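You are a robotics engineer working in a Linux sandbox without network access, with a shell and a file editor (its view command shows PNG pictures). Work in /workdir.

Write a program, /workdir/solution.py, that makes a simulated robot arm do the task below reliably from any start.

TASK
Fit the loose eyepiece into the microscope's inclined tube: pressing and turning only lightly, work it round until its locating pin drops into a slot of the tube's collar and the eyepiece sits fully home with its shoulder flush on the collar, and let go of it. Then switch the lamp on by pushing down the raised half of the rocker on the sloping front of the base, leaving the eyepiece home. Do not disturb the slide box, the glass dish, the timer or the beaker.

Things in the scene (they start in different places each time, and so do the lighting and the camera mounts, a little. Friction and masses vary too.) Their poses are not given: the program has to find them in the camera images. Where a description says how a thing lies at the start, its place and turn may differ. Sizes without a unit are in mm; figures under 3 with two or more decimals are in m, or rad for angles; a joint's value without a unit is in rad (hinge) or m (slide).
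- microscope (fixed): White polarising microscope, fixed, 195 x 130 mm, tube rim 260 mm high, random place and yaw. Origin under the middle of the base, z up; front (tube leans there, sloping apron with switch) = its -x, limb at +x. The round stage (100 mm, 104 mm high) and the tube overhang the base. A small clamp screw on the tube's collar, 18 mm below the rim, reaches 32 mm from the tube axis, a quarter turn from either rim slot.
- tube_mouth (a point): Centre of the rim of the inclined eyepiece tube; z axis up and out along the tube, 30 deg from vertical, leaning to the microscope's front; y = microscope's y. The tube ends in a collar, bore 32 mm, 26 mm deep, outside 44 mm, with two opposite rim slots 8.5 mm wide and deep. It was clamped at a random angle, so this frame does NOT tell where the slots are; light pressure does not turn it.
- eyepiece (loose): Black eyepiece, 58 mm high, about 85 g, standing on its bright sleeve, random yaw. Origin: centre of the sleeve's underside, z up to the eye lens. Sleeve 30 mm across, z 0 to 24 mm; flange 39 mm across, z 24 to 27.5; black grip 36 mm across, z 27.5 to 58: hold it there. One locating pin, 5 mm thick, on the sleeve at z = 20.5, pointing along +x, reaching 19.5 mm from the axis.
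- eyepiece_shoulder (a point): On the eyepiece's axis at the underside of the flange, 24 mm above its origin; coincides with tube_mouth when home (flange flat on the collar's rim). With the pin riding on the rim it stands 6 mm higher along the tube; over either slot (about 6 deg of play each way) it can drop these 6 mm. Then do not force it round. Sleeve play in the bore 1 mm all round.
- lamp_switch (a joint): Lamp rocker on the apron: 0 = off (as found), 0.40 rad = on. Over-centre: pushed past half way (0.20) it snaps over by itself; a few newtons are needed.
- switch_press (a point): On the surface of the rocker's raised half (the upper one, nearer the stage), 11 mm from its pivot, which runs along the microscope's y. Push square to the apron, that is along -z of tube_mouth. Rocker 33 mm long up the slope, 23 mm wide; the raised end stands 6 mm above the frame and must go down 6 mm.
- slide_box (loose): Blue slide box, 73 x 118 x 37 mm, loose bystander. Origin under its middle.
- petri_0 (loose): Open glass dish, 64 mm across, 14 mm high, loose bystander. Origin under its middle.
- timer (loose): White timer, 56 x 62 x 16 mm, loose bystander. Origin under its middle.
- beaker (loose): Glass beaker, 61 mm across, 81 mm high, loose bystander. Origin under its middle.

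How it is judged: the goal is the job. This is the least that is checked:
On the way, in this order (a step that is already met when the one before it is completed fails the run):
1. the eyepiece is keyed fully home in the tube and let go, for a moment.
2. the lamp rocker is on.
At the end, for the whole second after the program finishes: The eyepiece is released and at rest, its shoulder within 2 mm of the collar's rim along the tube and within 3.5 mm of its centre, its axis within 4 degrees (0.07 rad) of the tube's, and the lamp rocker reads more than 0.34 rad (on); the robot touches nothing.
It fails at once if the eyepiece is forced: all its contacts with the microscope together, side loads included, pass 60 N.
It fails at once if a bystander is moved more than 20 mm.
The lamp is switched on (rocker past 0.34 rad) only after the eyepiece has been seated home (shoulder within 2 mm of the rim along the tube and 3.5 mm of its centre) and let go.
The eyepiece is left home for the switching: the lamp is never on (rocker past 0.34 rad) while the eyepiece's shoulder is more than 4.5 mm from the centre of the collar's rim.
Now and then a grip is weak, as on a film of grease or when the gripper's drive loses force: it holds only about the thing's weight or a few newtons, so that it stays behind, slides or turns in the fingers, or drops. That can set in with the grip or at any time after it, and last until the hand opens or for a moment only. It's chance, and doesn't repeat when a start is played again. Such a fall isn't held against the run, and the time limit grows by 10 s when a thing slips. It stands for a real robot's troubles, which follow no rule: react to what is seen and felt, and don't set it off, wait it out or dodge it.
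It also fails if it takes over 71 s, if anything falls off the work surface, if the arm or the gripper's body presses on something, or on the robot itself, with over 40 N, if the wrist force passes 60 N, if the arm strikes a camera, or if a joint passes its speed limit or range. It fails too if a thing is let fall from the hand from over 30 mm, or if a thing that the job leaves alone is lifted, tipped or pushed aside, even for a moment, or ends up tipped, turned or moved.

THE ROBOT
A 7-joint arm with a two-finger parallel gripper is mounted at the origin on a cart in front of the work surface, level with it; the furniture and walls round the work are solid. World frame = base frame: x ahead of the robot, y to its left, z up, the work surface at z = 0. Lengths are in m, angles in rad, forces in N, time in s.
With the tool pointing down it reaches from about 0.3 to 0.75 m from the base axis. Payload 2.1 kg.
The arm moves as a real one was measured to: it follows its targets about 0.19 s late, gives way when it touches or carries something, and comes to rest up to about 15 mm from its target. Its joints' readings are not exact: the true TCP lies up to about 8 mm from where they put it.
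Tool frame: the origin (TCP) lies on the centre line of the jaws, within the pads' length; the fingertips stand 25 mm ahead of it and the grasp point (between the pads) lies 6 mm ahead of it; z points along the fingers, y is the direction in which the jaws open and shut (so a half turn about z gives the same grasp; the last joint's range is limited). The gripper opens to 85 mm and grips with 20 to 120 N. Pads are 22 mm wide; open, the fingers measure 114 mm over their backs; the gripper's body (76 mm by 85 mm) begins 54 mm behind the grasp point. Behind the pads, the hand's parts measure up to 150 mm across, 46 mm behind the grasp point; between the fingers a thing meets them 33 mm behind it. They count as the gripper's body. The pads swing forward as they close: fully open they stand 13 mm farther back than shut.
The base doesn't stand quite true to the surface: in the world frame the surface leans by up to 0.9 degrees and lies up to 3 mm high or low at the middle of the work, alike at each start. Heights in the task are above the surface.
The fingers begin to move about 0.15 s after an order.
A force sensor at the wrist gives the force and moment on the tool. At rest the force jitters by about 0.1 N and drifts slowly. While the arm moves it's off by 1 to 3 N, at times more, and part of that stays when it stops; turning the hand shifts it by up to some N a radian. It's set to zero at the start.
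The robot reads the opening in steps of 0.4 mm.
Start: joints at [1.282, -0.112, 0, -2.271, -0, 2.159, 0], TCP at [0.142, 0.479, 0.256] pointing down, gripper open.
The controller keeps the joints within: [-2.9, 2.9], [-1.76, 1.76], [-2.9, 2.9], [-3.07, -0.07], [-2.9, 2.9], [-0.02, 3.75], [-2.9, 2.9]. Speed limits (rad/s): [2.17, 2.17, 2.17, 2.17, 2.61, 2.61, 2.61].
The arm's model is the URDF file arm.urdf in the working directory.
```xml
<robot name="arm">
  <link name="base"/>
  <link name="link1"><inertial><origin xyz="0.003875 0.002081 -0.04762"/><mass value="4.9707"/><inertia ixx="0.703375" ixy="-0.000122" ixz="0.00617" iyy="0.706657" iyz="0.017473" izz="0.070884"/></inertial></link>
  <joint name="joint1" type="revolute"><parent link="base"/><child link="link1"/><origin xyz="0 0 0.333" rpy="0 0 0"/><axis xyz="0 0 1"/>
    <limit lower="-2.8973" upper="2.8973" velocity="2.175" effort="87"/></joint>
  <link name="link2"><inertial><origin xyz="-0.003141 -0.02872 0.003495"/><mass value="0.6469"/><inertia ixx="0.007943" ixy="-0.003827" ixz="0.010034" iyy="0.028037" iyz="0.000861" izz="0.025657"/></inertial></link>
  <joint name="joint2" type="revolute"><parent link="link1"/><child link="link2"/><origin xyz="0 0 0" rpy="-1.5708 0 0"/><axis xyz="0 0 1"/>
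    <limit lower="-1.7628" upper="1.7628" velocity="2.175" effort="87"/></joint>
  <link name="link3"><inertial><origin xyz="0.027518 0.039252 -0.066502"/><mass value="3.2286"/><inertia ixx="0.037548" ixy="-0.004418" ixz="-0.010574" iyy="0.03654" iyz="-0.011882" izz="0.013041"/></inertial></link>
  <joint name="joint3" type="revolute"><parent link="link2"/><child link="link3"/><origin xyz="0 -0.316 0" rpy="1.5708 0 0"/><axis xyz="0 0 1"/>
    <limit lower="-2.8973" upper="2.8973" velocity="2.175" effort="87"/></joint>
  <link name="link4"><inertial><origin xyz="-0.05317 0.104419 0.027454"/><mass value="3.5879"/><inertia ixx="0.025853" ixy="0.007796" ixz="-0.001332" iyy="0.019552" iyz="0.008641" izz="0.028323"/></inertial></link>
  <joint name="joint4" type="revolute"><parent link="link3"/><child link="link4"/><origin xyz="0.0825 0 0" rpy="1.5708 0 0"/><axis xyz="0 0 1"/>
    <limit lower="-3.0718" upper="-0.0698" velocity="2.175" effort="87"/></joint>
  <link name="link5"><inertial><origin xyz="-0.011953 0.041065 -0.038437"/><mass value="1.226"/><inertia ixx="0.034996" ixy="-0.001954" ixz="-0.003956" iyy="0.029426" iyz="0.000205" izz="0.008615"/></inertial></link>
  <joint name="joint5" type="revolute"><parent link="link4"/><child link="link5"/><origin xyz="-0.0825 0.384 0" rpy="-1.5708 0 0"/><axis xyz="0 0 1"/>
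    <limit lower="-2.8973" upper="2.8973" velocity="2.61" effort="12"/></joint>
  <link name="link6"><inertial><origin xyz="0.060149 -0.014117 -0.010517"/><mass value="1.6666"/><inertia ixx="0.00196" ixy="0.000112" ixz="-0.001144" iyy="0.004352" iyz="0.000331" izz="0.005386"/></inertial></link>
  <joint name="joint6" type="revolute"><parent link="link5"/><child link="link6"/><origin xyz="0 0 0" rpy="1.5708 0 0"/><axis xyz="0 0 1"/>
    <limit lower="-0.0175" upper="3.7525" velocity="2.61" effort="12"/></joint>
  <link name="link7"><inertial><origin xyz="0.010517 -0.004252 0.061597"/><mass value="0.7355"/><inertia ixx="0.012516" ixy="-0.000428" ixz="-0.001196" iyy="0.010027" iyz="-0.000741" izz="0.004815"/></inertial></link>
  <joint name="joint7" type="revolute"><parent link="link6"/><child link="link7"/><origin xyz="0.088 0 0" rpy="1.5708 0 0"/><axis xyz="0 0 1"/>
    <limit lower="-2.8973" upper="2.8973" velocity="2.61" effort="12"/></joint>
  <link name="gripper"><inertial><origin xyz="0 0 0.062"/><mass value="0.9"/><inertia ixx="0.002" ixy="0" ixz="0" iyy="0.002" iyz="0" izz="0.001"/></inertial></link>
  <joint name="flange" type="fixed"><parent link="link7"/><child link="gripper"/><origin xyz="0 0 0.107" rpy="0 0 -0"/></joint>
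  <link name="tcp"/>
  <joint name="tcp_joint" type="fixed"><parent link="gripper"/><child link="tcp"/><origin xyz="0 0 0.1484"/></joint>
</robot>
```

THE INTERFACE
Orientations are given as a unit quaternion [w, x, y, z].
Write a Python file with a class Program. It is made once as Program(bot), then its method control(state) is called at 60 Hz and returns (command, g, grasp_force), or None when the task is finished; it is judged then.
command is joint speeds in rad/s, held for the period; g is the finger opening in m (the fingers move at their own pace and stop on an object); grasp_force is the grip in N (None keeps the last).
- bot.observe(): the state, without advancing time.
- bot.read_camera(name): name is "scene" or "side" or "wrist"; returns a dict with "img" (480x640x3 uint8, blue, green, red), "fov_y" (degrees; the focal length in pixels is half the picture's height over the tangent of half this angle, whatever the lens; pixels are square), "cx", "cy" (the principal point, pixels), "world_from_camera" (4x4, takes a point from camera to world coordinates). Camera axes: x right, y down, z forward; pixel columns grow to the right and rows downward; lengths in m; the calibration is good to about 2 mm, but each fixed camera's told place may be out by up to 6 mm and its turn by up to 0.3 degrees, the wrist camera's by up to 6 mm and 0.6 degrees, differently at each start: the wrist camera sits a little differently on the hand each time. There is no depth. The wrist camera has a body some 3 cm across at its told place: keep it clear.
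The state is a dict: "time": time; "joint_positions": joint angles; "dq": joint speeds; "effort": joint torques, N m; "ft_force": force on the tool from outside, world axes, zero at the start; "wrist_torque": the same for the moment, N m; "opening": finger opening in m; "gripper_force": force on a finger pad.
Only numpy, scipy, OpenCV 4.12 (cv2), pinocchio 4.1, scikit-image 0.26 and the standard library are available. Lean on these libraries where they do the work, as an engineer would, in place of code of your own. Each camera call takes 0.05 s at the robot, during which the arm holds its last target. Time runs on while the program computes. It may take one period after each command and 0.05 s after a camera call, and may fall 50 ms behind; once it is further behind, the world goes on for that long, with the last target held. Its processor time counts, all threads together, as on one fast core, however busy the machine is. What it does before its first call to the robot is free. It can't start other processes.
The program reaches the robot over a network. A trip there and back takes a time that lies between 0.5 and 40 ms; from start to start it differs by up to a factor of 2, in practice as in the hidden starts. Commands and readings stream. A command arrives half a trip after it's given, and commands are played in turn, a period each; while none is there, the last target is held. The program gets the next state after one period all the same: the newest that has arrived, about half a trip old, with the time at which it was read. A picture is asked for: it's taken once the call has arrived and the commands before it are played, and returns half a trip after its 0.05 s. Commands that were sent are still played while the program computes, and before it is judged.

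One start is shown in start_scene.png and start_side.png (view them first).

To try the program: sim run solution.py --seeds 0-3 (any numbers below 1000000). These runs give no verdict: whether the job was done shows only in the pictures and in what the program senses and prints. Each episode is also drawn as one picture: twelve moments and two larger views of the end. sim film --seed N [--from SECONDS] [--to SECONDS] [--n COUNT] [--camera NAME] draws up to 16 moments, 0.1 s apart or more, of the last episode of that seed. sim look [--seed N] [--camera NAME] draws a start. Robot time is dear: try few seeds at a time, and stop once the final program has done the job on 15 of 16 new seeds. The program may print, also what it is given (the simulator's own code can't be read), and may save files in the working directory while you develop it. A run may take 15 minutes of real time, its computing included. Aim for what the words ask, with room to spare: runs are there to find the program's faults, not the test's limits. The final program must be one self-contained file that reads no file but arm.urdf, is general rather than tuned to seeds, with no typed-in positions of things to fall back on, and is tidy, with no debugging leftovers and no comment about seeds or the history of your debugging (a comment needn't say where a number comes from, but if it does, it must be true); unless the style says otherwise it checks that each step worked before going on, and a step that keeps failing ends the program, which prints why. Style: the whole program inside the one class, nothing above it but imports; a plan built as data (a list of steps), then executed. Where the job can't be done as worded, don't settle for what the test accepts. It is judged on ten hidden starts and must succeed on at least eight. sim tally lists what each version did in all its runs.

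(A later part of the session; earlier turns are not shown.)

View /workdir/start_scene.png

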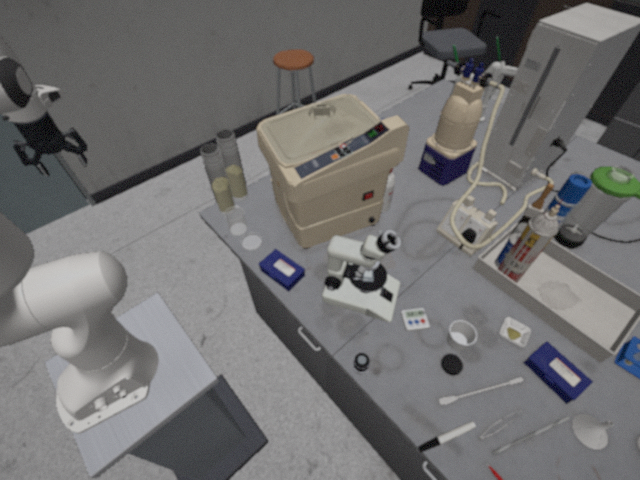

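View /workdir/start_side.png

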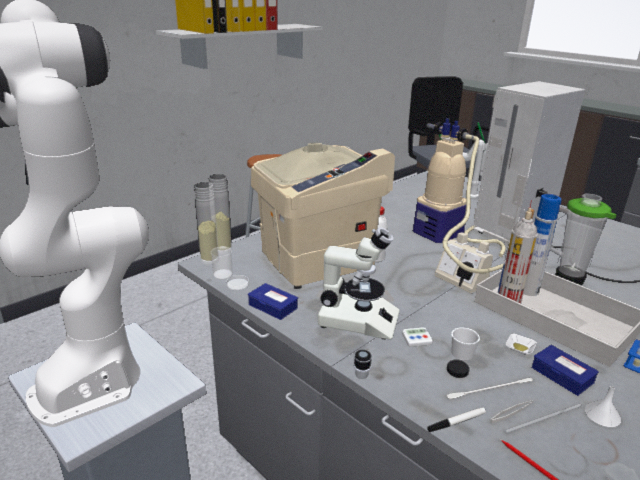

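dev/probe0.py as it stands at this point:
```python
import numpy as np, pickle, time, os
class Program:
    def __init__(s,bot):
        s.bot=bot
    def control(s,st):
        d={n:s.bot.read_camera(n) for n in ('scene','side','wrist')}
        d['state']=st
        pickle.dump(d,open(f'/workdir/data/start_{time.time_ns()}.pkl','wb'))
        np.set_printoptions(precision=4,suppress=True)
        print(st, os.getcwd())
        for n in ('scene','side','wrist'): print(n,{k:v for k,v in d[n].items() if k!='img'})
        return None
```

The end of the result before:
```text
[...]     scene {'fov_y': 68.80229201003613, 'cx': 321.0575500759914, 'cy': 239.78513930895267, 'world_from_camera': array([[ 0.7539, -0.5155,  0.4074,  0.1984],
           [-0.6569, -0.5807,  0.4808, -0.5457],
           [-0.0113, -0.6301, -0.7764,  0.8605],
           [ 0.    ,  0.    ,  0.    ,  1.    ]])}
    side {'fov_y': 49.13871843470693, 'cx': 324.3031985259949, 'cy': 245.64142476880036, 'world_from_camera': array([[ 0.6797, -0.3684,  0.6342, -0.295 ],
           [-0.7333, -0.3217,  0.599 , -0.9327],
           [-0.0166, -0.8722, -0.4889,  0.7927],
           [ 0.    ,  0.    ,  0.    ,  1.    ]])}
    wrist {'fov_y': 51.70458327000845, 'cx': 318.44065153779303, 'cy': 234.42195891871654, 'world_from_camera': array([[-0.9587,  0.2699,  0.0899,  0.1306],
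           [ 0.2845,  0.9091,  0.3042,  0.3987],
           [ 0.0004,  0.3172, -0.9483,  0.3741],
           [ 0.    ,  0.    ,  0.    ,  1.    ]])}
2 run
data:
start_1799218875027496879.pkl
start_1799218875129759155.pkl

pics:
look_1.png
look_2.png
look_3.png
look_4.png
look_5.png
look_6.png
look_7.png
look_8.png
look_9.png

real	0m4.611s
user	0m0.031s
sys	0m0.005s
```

```bash
cd /workdir; sim run dev/probe0.py --seeds 2-15 | grep seed; python3 -c "
import cv2,numpy as np,pickle,glob,pinocchio as pin
np.set_printoptions(precision=4,suppress=True)
fs=sorted(glob.glob('data/start_*'))
D=[pickle.load(open(f,'rb')) for f in fs]
m=pin.buildModelFromUrdf('arm.urdf');d=m.createData()
for x in D[:3]:
  pin.framesForwardKinematics(m,d,x['state']['joint_positions']);T=d.oMf[m.getFrameId('tcp')].homogeneous
  print(T);print(np.linalg.inv(T)@x['wrist']['world_from_camera'])
t=[cv2.resize(x['side']['img'][200:420,260:500],None,fx=2,fy=2,interpolation=cv2.INTER_CUBIC) for x in D]
cv2.imwrite('/tmp/m.png',np.vstack([np.hstack(t[i:i+4]) for i in (0,4,8,12)]))
"
```

View /tmp/m.png

```text
seed 2: ran (1.47 s)
seed 3: ran (1.47 s)
seed 4: ran (1.47 s)
seed 5: ran (1.47 s)
seed 6: ran (1.47 s)
seed 7: ran (1.47 s)
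seed 8: ran (1.47 s)
seed 9: ran (1.47 s)
seed 10: ran (1.47 s)
seed 11: ran (1.47 s)
seed 12: ran (1.47 s)
seed 13: ran (1.47 s)
seed 14: ran (1.48 s)
seed 15: ran (1.48 s)
[[ 0.2848  0.9586  0.0002  0.1425]
 [ 0.9586 -0.2848  0.0007  0.4795]
 [ 0.0007 -0.     -1.      0.2566]
 [ 0.      0.      0.      1.    ]]
[[-0.0003  0.9486  0.3166 -0.0807]
 [-1.     -0.0002 -0.0005  0.0116]
 [-0.0004 -0.3166  0.9486 -0.1176]
 [ 0.      0.      0.      1.    ]]
[[ 0.2848  0.9586  0.0002  0.1425]
 [ 0.9586 -0.2848  0.0007  0.4795]
 [ 0.0007 -0.     -1.      0.2566]
 [ 0.      0.      0.      1.    ]]
[[-0.0003  0.9486  0.3166 -0.0807]
 [-1.     -0.0002 -0.0005  0.0116]
 [-0.0004 -0.3166  0.9486 -0.1176]
 [ 0.      0.      0.      1.    ]]
[[ 0.2848  0.9586  0.0002  0.1425]
 [ 0.9586 -0.2848  0.0007  0.4795]
 [ 0.0007 -0.     -1.      0.2566]
 [ 0.      0.      0.      1.    ]]
[[-0.0003  0.9486  0.3166 -0.0807]
 [-1.     -0.0002 -0.0004  0.0116]
 [-0.0004 -0.3166  0.9486 -0.1176]
 [ 0.      0.      0.      1.    ]]
```

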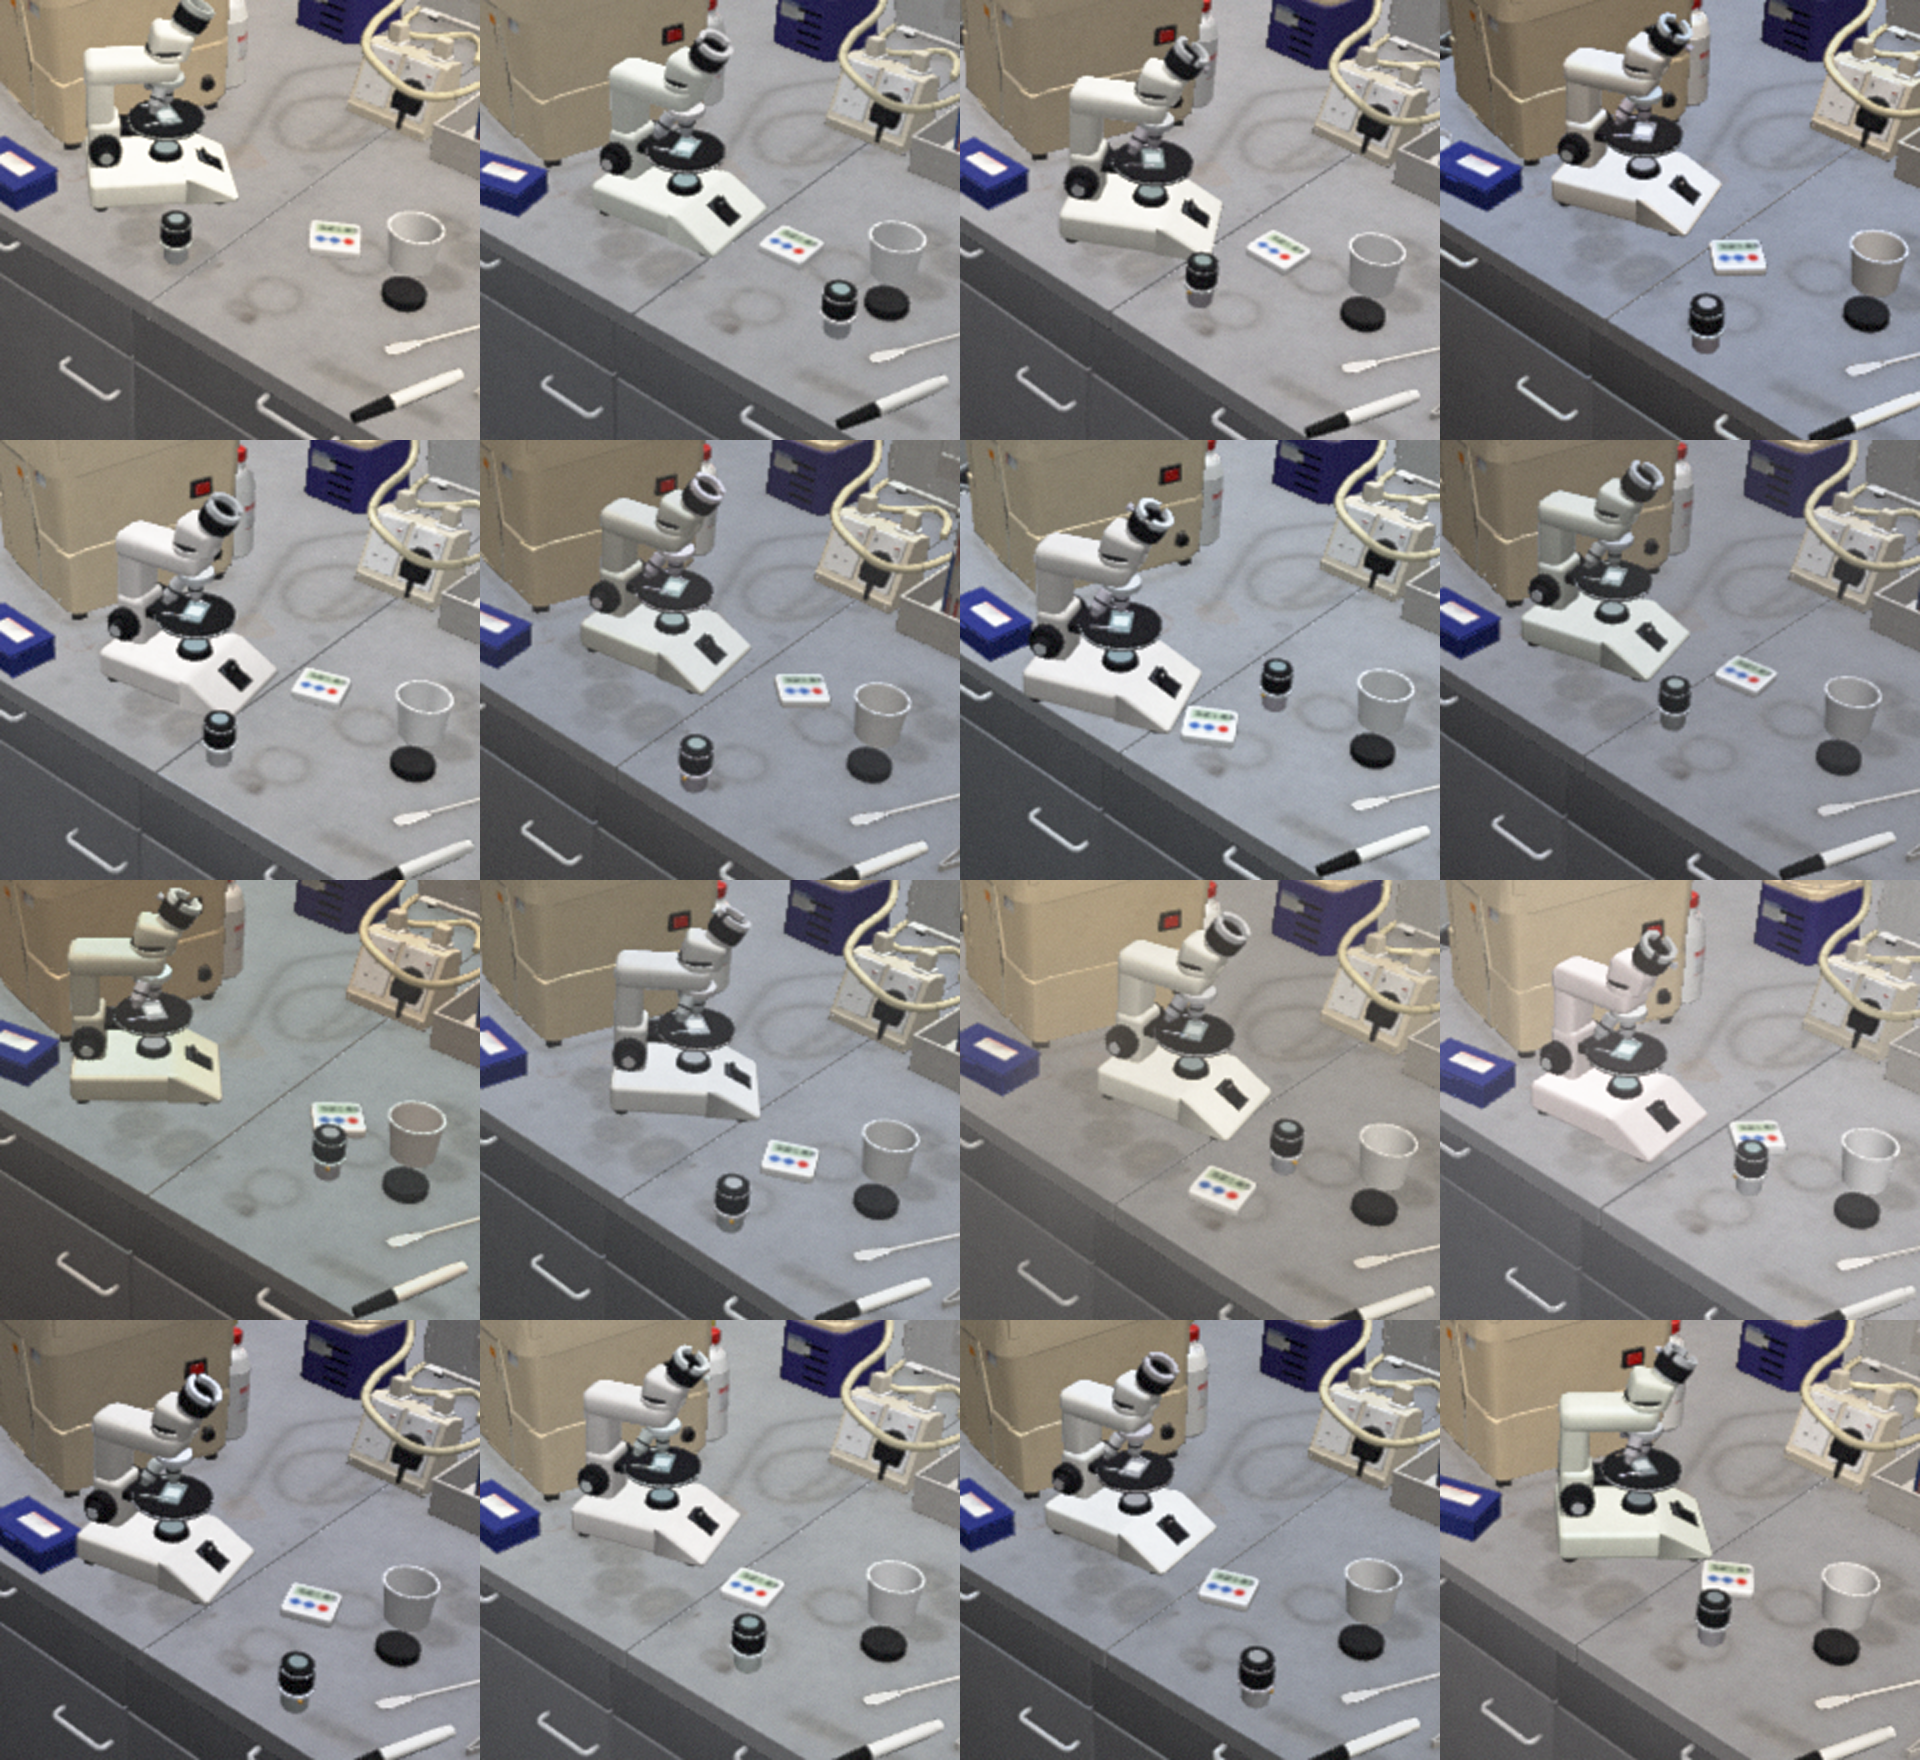

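```bash
cd /workdir; cat > dev/common.py <<'E'
import cv2,numpy as np,pickle,glob
np.set_printoptions(precision=4,suppress=True,linewidth=160)
def K(c):
    f=240/np.tan(np.radians(c['fov_y'])/2); return np.array([[f,0,c['cx']],[0,f,c['cy']],[0,0,1]])
def proj(c,P):
    T=c['world_from_camera'];p=(np.asarray(P)-T[:3,3])@T[:3,:3]@K(c).T; return p[...,:2]/p[...,2:]
def ray(c,uv):
    T=c['world_from_camera'];d=T[:3,:3]@np.linalg.inv(K(c))@[*uv,1];return T[:3,3],d/np.linalg.norm(d)
def onz(c,uv,z):
    o,d=ray(c,uv);return o+d*(z-o[2])/d[2]
def tri(*obs):
    A=0;b=0
    for c,uv in obs:
        o,d=ray(c,uv);M=np.eye(3)-np.outer(d,d);A=A+M;b=b+M@o
    return np.linalg.solve(A,b)
def starts(): return [pickle.load(open(f,'rb')) for f in sorted(glob.glob('/workdir/data/start_*'))]
def crop(img,x0,y0,w,h,s,grid=10):
    im=cv2.resize(img[y0:y0+h,x0:x0+w],None,fx=s,fy=s,interpolation=cv2.INTER_CUBIC)
    for x in range(0,w,grid*2): cv2.putText(im,str(x0+x),(int((x+.5)*s),10),0,.35,(0,0,255)); cv2.line(im,(int((x+.5)*s),0),(int((x+.5)*s),20),(0,0,255))
    for y in range(0,h,grid*2): cv2.putText(im,str(y0+y),(0,int((y+.5)*s)),0,.35,(0,0,255)); cv2.line(im,(0,int((y+.5)*s)),(20,int((y+.5)*s)),(0,0,255))
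    return im
def montage(t,n,f='/tmp/m.png'):
    t=list(t)
    while len(t)%n: t.append(t[0]*0)
    cv2.imwrite(f,np.vstack([np.hstack(t[i:i+n]) for i in range(0,len(t),n)]))
E
cd dev; python3 -c "
from common import *
D=starts();x=D[1]
print(x['scene']['world_from_camera'][:3,3])
montage([crop(x['scene']['img'],290,200,180,200,5),crop(x['side']['img'],290,200,180,200,5)],2)
"
```

View /tmp/m.png

```text
[ 0.1822 -0.5641  0.858 ]
```

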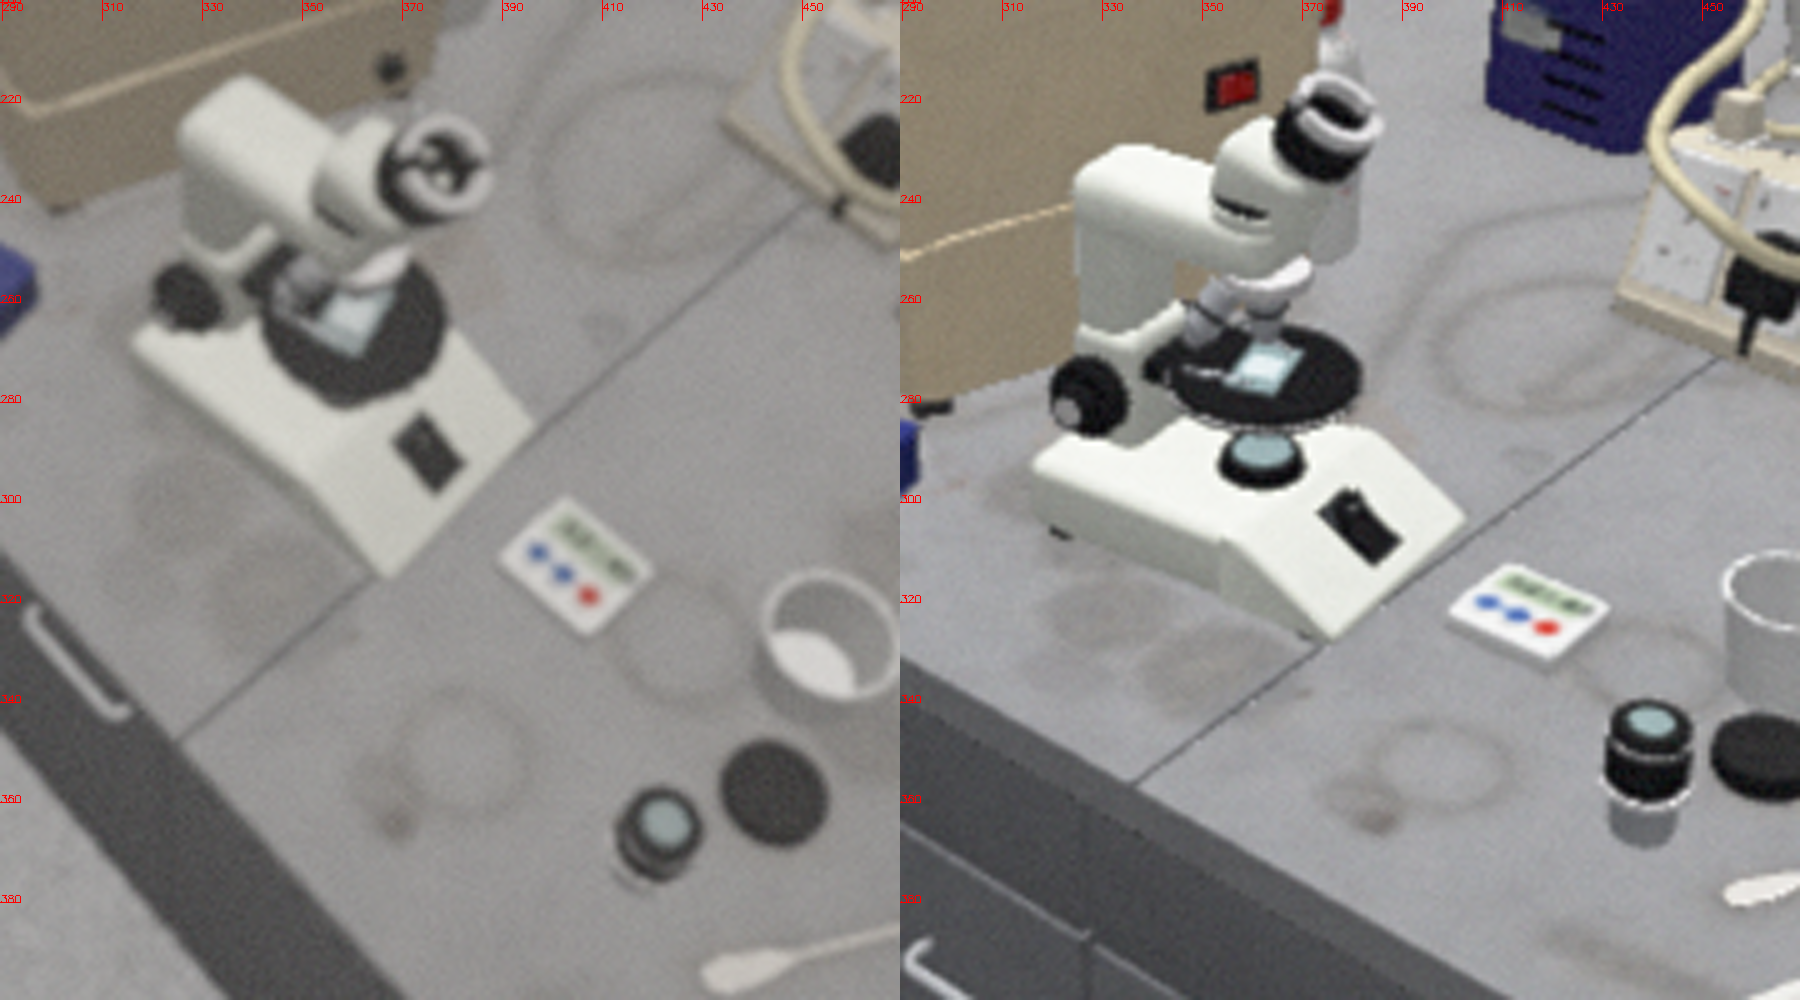

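```bash
cd /workdir/dev; python3 -c "
from common import *
D=starts();x=D[1];a,b=x['scene'],x['side']
def p(u,v): return np.array([290+u/5-.5,200+v/5-.5])
L=dict(mouth=((440,165),(437,105)),stage=((353,320),(366,372)),rocker=((428,453),(459,527)),c1=((388,578),(432,638)),c2=((535,427),(567,518)),back=((133,343),(133,465)),knob=((180,300),(168,410)),lens=((665,822),(752,722)),knee=((305,480),(325,540)))
for k,(u,v) in L.items():
  P=tri((a,p(*u)),(b,p(*v)));print(k,P,proj(a,P)-p(*u))
print('mouth',onz(a,p(440,165),.26),onz(b,p(437,105),.26))
print('lens',onz(a,p(665,822),.058),onz(b,p(752,722),.058))
for n,u,v in (('centr',(258,128),(250,163)),('centr2',(405,122),(388,150)),('centr3',(350,95),(335,143)),('centr4',(298,185),(283,190))):
  y=D[1]
print(tri((a,(253,120)),(b,(247,160))))
"
```

```text
mouth [ 0.5896 -0.2606  0.2521] [-0.1911 -0.0254]
stage [ 0.5847 -0.2232  0.0948] [-0.2649 -0.0438]
rocker [ 0.5905 -0.2796  0.0225] [-0.4239 -0.0634]
c1 [ 0.5291 -0.3105  0.0027] [-0.6062 -0.1   ]
c2 [ 0.6553 -0.3018  0.0045] [-0.5668 -0.0676]
back [ 0.5152 -0.1233  0.0326] [-0.1089 -0.0249]
knob [ 0.5427 -0.1282  0.0547] [-1.2602 -0.2587]
lens [ 0.5151 -0.4936  0.0526] [-0.6495 -0.0952]
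knee [ 0.5223 -0.2508  0.0373] [-1.17   -0.2026]
mouth [ 0.5845 -0.2649  0.26  ] [ 0.5756 -0.2706  0.26  ]
lens [ 0.5138 -0.4951  0.058 ] [ 0.5078 -0.4959  0.058 ]
[0.6    0.2215 0.3031]
```

```bash
cd /workdir; cat > dev/base.txt <<'E'
import numpy as np, pickle, time, pinocchio as pin, cv2
from scipy.spatial.transform import Rotation as Rot
class Base:
    def __init__(s,bot):
        s.bot=bot; s.m=pin.buildModelFromUrdf('arm.urdf'); s.d=s.m.createData(); s.f=s.m.getFrameId('tcp')
        s.q=None; s.g=.085; s.F=40; s.log=[]; s.pics=[]; s.gen=s.run(); s.tag=''
    def fk(s,q):
        pin.framesForwardKinematics(s.m,s.d,q); return s.d.oMf[s.f].homogeneous.copy()
    def J(s,q): return pin.computeFrameJacobian(s.m,s.d,q,s.f,pin.LOCAL_WORLD_ALIGNED)
    def ik(s,T,q,n=100):
        q=q.copy()
        for i in range(n):
            C=s.fk(q); e=np.r_[T[:3,3]-C[:3,3],pin.log3(T[:3,:3]@C[:3,:3].T)]
            J=s.J(q); Ji=J.T@np.linalg.inv(J@J.T+1e-5*np.eye(6))
            z=np.zeros(7); 
            if n>10: z[2]=-.1*q[2]
            dq=Ji@e+(np.eye(7)-Ji@J)@z
            q+=dq*min(1,.3/(abs(dq).max()+1e-9))
        return q
    def control(s,st):
        s.st=st
        if s.q is None: s.q=st['joint_positions'].copy()
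        try: q=next(s.gen)
        except StopIteration:
            pickle.dump(dict(log=s.log,pics=s.pics),open('/workdir/data/'+s.name+'.pkl','wb')); return None
        if q is None: q=s.q
        v=(q-s.q)*60; s.q=q.copy(); s.log.append(dict(st,qc=q.copy(),tag=s.tag,g=s.g))
        return v,s.g,s.F
    def wait(s,t):
        for i in range(int(t*60)): yield None
    def movej(s,q,v=1.):
        q0=s.q.copy(); n=int(max(.5,abs(q-q0).max()/v*1.5)*60)
        for i in range(1,n+1):
            u=i/n; yield q0+(q-q0)*(3*u*u-2*u**3)
    def movel(s,T,t):
        A=s.fk(s.q); w=pin.log3(T[:3,:3]@A[:3,:3].T); n=int(t*60)
        for i in range(1,n+1):
            u=i/n;u=3*u*u-2*u**3; B=np.eye(4);B[:3,:3]=pin.exp3(w*u)@A[:3,:3];B[:3,3]=A[:3,3]+(T[:3,3]-A[:3,3])*u
            yield s.ik(B,s.q,2)
    def pose(s,p,z,x):
        z=np.array(z,float);z/=np.linalg.norm(z);x=np.array(x,float);x-=z*(x@z);x/=np.linalg.norm(x)
        T=np.eye(4);T[:3,:3]=np.c_[x,np.cross(z,x),z];T[:3,3]=p;return T
    def snap(s,cams=('wrist',)):
        for n in cams:
            c=s.bot.read_camera(n); c['q']=s.st['joint_positions'];c['tag']=s.tag;c['name']=n;c['t']=s.st['time'];s.pics.append(c)
E
cp dev/base.txt dev/ex1.py; cat >> dev/ex1.py <<'E'
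class Program(Base):
    name='ex1'
    def run(s):
        s.snap(('wrist','side','scene'))
        M=np.array([.587,-.262,.257]); fr=np.array([.07,-1,0]); fr/=np.linalg.norm(fr); up=np.array([0,0,1.])
        a=fr*.5+up*.866
        E=np.array([.513,-.495,0])
        q=s.q.copy(); q[0]=-.3; q[1]=-.3;q[3]=-2.0;q[5]=1.7
        s.tag='swing'; yield from s.movej(q,1.3)
        def look(tgt,d,dist,x):
            d=np.array(d,float);d/=np.linalg.norm(d)
            C=s.pose(tgt+d*dist,-d,x)
            R=pin.exp3(np.array([0,-.322,0.])); T=np.eye(4); T[:3,:3]=C[:3,:3]@R; T[:3,3]=C[:3,3]-T[:3,:3]@[-.0807,.0116,-.1176]
            return T
        S=np.array([.5905,-.28,.03])
        V=[('top',look(M-[0,-.03,.1],up+fr*.2,.38,[1,0,0])),
           ('axis',look(M,a,.2,[1,0,0])),
           ('pre',s.pose(M+a*.08,-a,[1,0,0])),
           ('pre2',s.pose(M+a*.08,-a,[1,-1,0])),
           ('pre3',s.pose(M+a*.08,-a,[1,1,0])),
           ('sw',s.pose(S+a*.22+fr*.05,-a,[1,1,0])),
           ('sw2',s.pose(S+a*.10,-a,[1,1,0])),
           ('e1',s.pose(E+up*.2,-up,[1,-1,0])),
           ('e2',s.pose(E+up*.11,-up,[1,-1,0])),
           ('e3',s.pose(E+up*.11,-up,[0,-1,0])),
           ]
        for t,T in V:
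            s.tag=t
            yield from s.movel(T,1.6)
            s.tag=t+'_w'
            yield from s.wait(.9)
            s.snap(); print(t,np.round(s.q,2),np.round((s.fk(s.st['joint_positions'])-T)[:3,3]*1e3,1),np.round(s.st['ft_force'],1),np.round(s.st['wrist_torque'],2))
E
sim run dev/ex1.py --seeds 0; cd dev; python3 -c "
from common import *
D=pickle.load(open('../data/ex1.pkl','rb'))
montage([c['img'] for c in D['pics'][3:]],3)"
```

View /tmp/m.png

```text
seed 0: ran (28.9 s)
  peaks (forces smoothed over 0.04 s; joint_speed as a share of its limit): {'wrist_N': 5.8, 'joint_speed': 0.63}
  printed:
    top [-0.45  0.74  0.08 -0.71 -0.01  1.07 -0.41] [-66.9  20.8 -57.1] [ 5.8 -6.7 -3.2] [-0.63 -0.82 -0.02]
    axis [-0.7   0.88  0.38 -0.76  0.02  1.06 -0.42] [-64.5  12.3 -35.2] [ 6.1 -6.  -2.2] [-1.01 -0.71 -0.09]
    pre [-0.87  0.71  0.42 -0.98  0.17  1.36 -0.5 ] [ -1.6 -26.1  -7.9] [ 6.8 -7.2  0.2] [-1.05 -0.13 -0.17]
    pre2 [-0.81  0.7   0.31 -0.98  0.23  1.35  0.19] [ -1.  -25.1  -7.3] [  5.4 -11.9  -2.7] [-1.21 -0.09 -0.19]
    pre3 [-0.93  0.73  0.53 -0.99  0.1   1.37 -1.18] [ -3.9 -21.3  -0.7] [ 4.5 -2.7  3.3] [-0.95 -0.06 -0.09]
    sw [-0.93  1.07  0.46 -0.65 -0.03  1.32 -1.31] [-51.7  17.6 -16.4] [ 4.6 -2.9  3. ] [-0.94 -0.11 -0.09]
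    sw2 [-0.96  0.94  0.5  -1.18  0.01  1.72 -1.3 ] [  2.1 -34.6  -7.8] [ 4.4 -2.5  3. ] [-0.92 -0.09 -0.09]
    e1 [-0.85  0.59  0.1  -1.44 -0.06  2.03  0.05] [ 14.3 -23.    4.6] [  5.1 -13.3   0. ] [-0.39 -0.04 -0.15]
    e2 [-0.84  0.7   0.1  -1.5  -0.08  2.19  0.06] [ 13.9 -24.6   6.5] [  5.2 -13.7   0.2] [-0.4  -0.06 -0.14]
    e3 [-0.73  0.69 -0.04 -1.5   0.03  2.2   0.78] [ 15.2 -24.1   6.6] [ -0.5 -16.7   0. ] [-0.41  0.04 -0.14]
seed 0 drawn, picture: /workdir/pics/film_17_0.png
1 run
```

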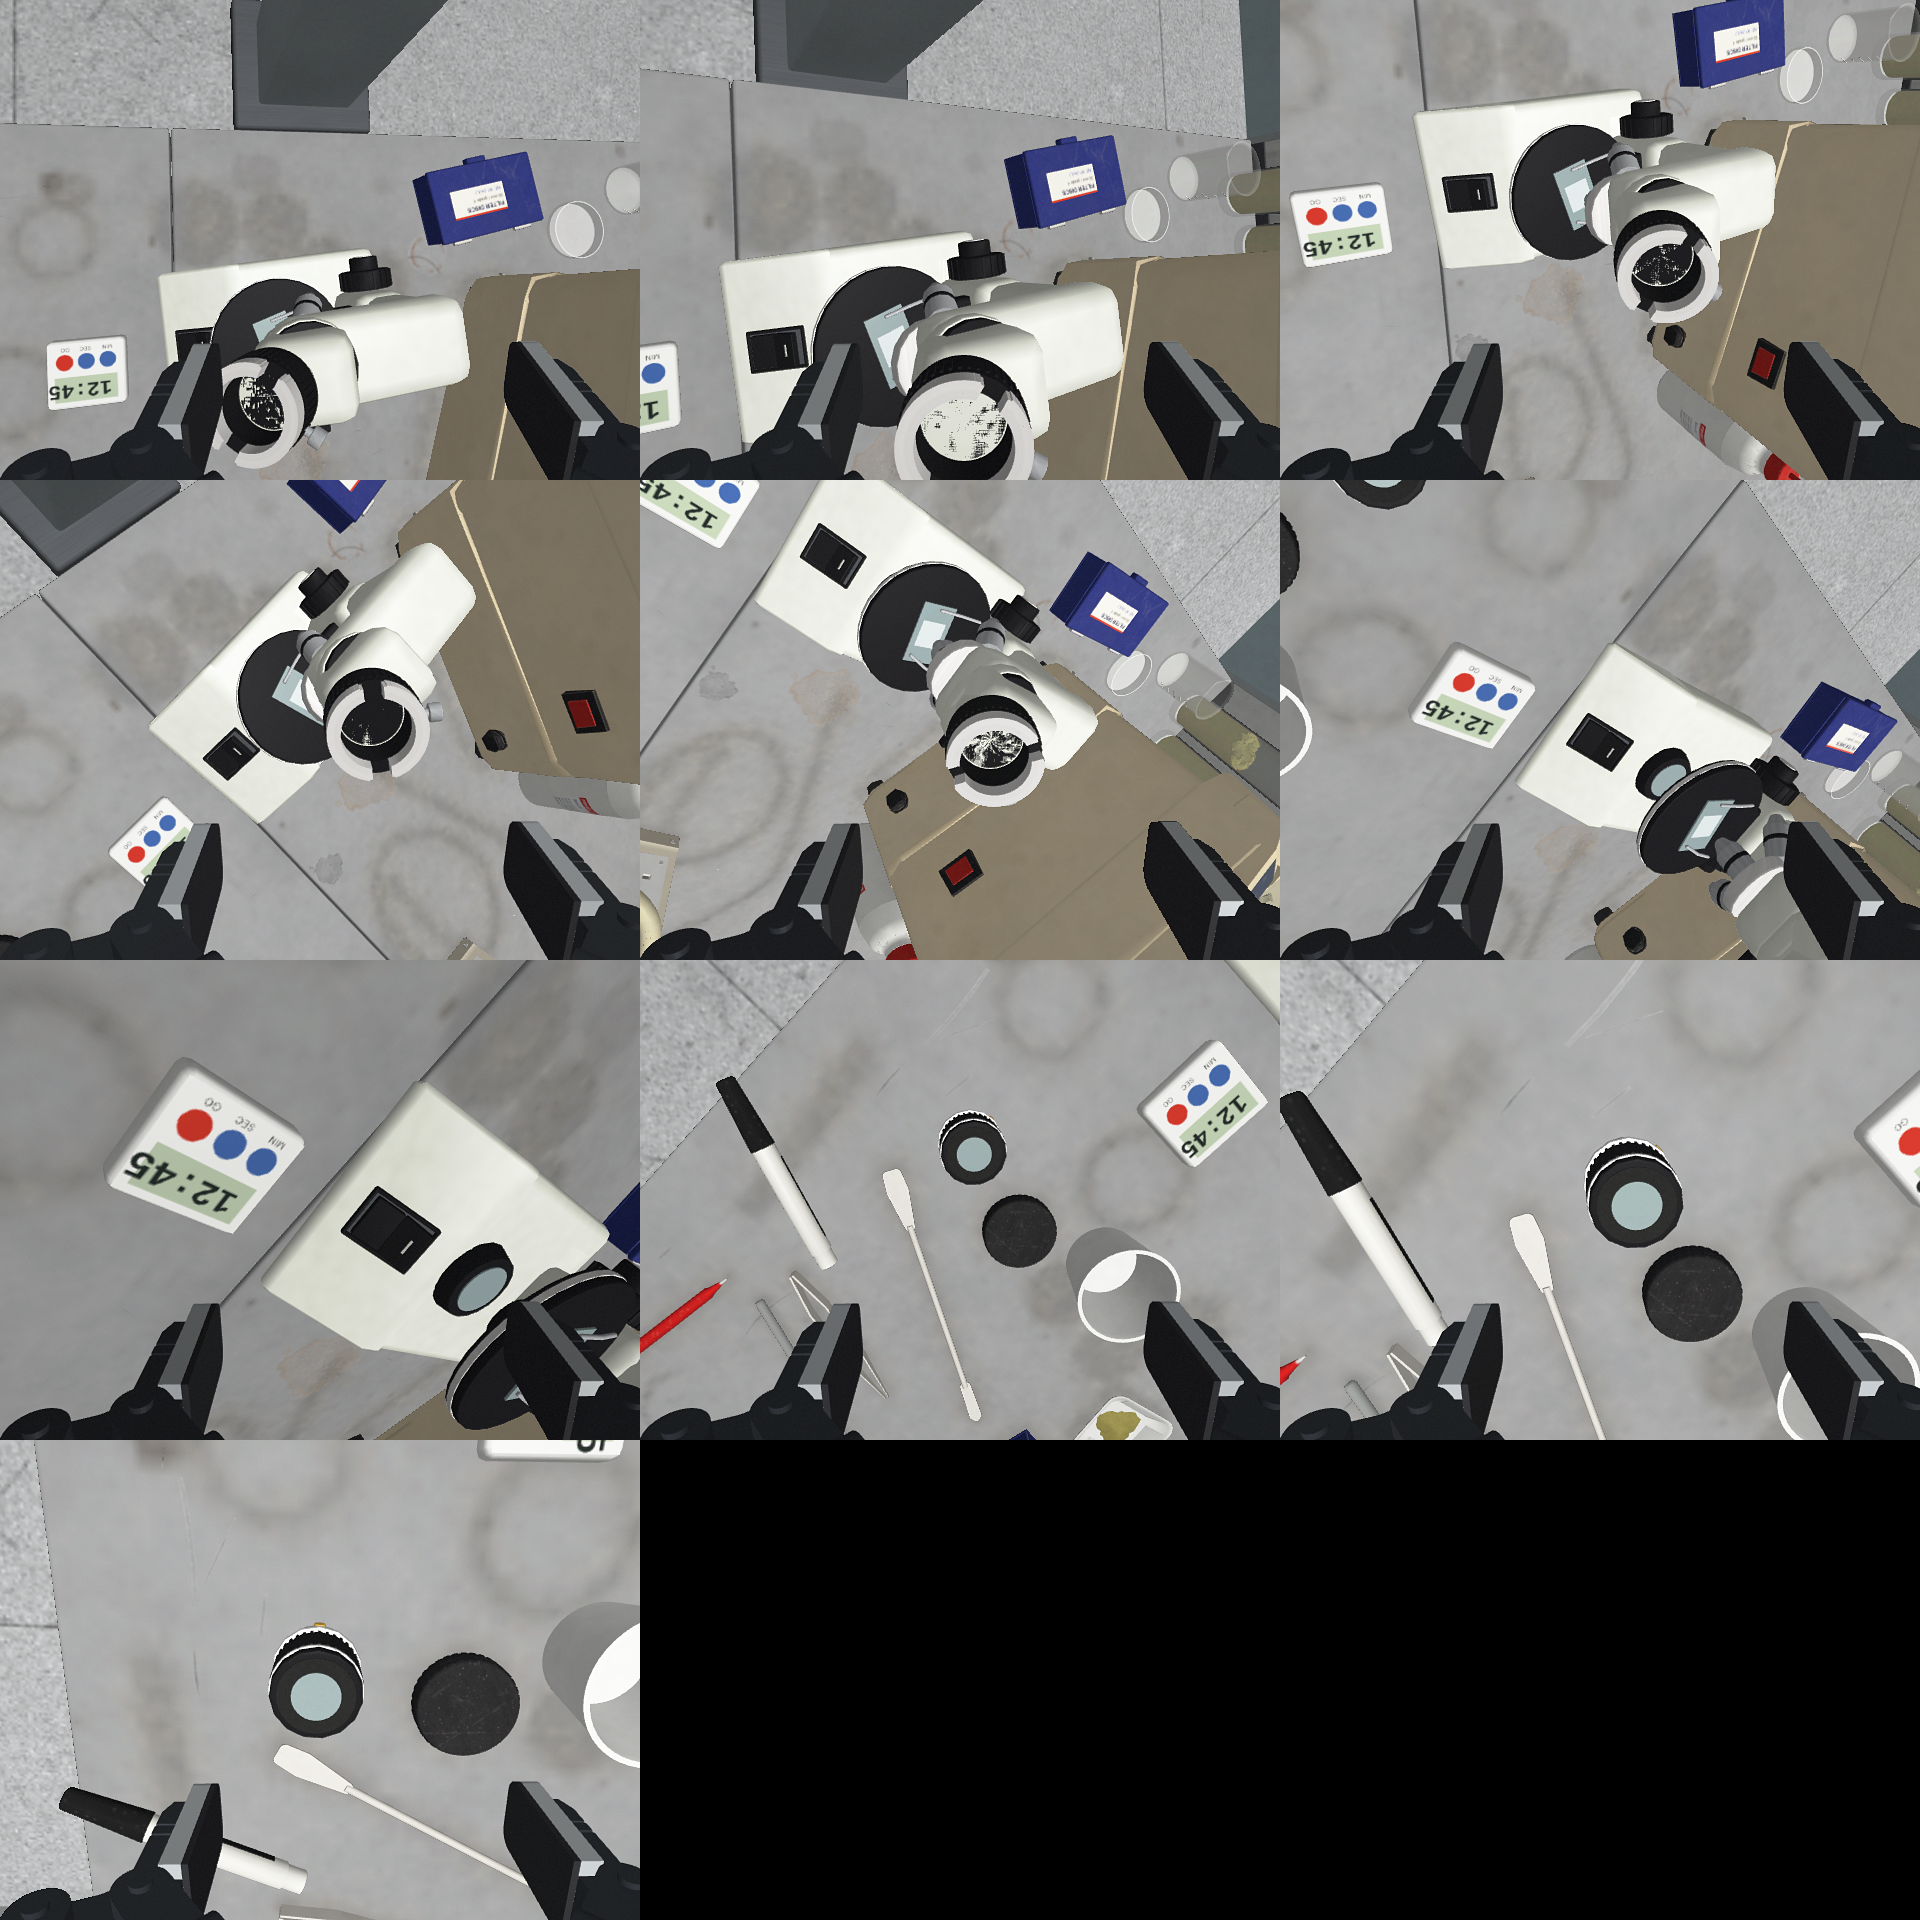

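```bash
cd /workdir/dev; cat >> common.py <<'E'
def plot(t,panels,f='/tmp/p.png',W=1500,H=220):
    cols=[(0,0,220),(0,150,0),(220,0,0),(0,150,200),(200,0,200),(200,150,0),(0,0,0)]
    out=[];t=np.asarray(t)
    for name,Y in panels.items():
        Y=np.asarray(Y,float).reshape(len(t),-1);im=np.full((H,W,3),255,np.uint8);lo,hi=np.nanmin(Y),np.nanmax(Y)+1e-9
        X=lambda v:60+(v-t[0])/(t[-1]-t[0])*(W-70);Yp=lambda v:H-15-(v-lo)/(hi-lo)*(H-30)
        st=1 if t[-1]-t[0]>6 else .25
        for v in np.arange(np.ceil(t[0]),t[-1],st): cv2.line(im,(int(X(v)),0),(int(X(v)),H),(225,)*3);cv2.putText(im,'%g'%v,(int(X(v)),H-2),0,.35,(0,0,0))
        for v in np.linspace(lo,hi,5): cv2.line(im,(60,int(Yp(v))),(W,int(Yp(v))),(225,)*3);cv2.putText(im,'%.3g'%v,(0,int(Yp(v))),0,.4,(0,0,0))
        for k in range(Y.shape[1]): cv2.polylines(im,[np.c_[X(t),Yp(Y[:,k])].astype(np.int32)],False,cols[k%7],1,cv2.LINE_AA)
        cv2.putText(im,name,(70,14),0,.5,(0,0,0));out.append(im)
    cv2.imwrite(f,np.vstack(out))
import pinocchio as pin
_m=pin.buildModelFromUrdf('/workdir/arm.urdf');_d=_m.createData()
def fk(q):
    pin.framesForwardKinematics(_m,_d,q);return _d.oMf[_m.getFrameId('tcp')].homogeneous.copy()
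E
python3 -c "
from common import *
D=pickle.load(open('../data/ex1.pkl','rb'));L=D['log']
g=lambda k:np.array([l[k] for l in L])
t=g('time');q=g('joint_positions');qc=g('qc')
plot(t,{'qc':qc,'q-qc':q-qc,'clip':np.clip(q-qc,-.04,.04),'F':g('ft_force'),'M':g('wrist_torque')},H=280)
for i in range(1,len(L)):
  if L[i]['tag']!=L[i-1]['tag'] and L[i-1]['tag'].endswith('_w'): print(L[i-1]['tag'],(q-qc)[i-1])
print(np.unique(np.round(np.diff(t),3),return_counts=True))
"
```

View /tmp/p.png

View /workdir/pics/film_17_0.png

```text
top_w [ 0.0089 -0.0331 -0.05   -0.1433  0.0302  0.0298  0.0155]
axis_w [ 0.0134  0.0413 -0.0486  0.0684  0.0055 -0.024   0.0045]
pre_w [ 0.0271  0.0949 -0.0402  0.1592 -0.0209 -0.0711  0.0116]
pre2_w [ 0.0057  0.0949 -0.0144  0.1508 -0.0273 -0.0635 -0.0169]
pre3_w [ 0.0238  0.0648 -0.0566  0.1238  0.0298 -0.0668  0.0109]
sw_w [ 0.0126  0.0762 -0.0315  0.1466  0.0242 -0.0913  0.0147]
sw2_w [ 0.0374  0.1246 -0.0381  0.2318 -0.0168 -0.1114 -0.0035]
e1_w [ 0.0115  0.1087 -0.024   0.1965  0.0265 -0.0976 -0.0242]
e2_w [ 0.0124  0.0975 -0.0249  0.1932  0.028  -0.1081 -0.0265]
(array([0.017, 0.075, 0.083, 0.183]), array([1598,    6,    3,    1]))
```

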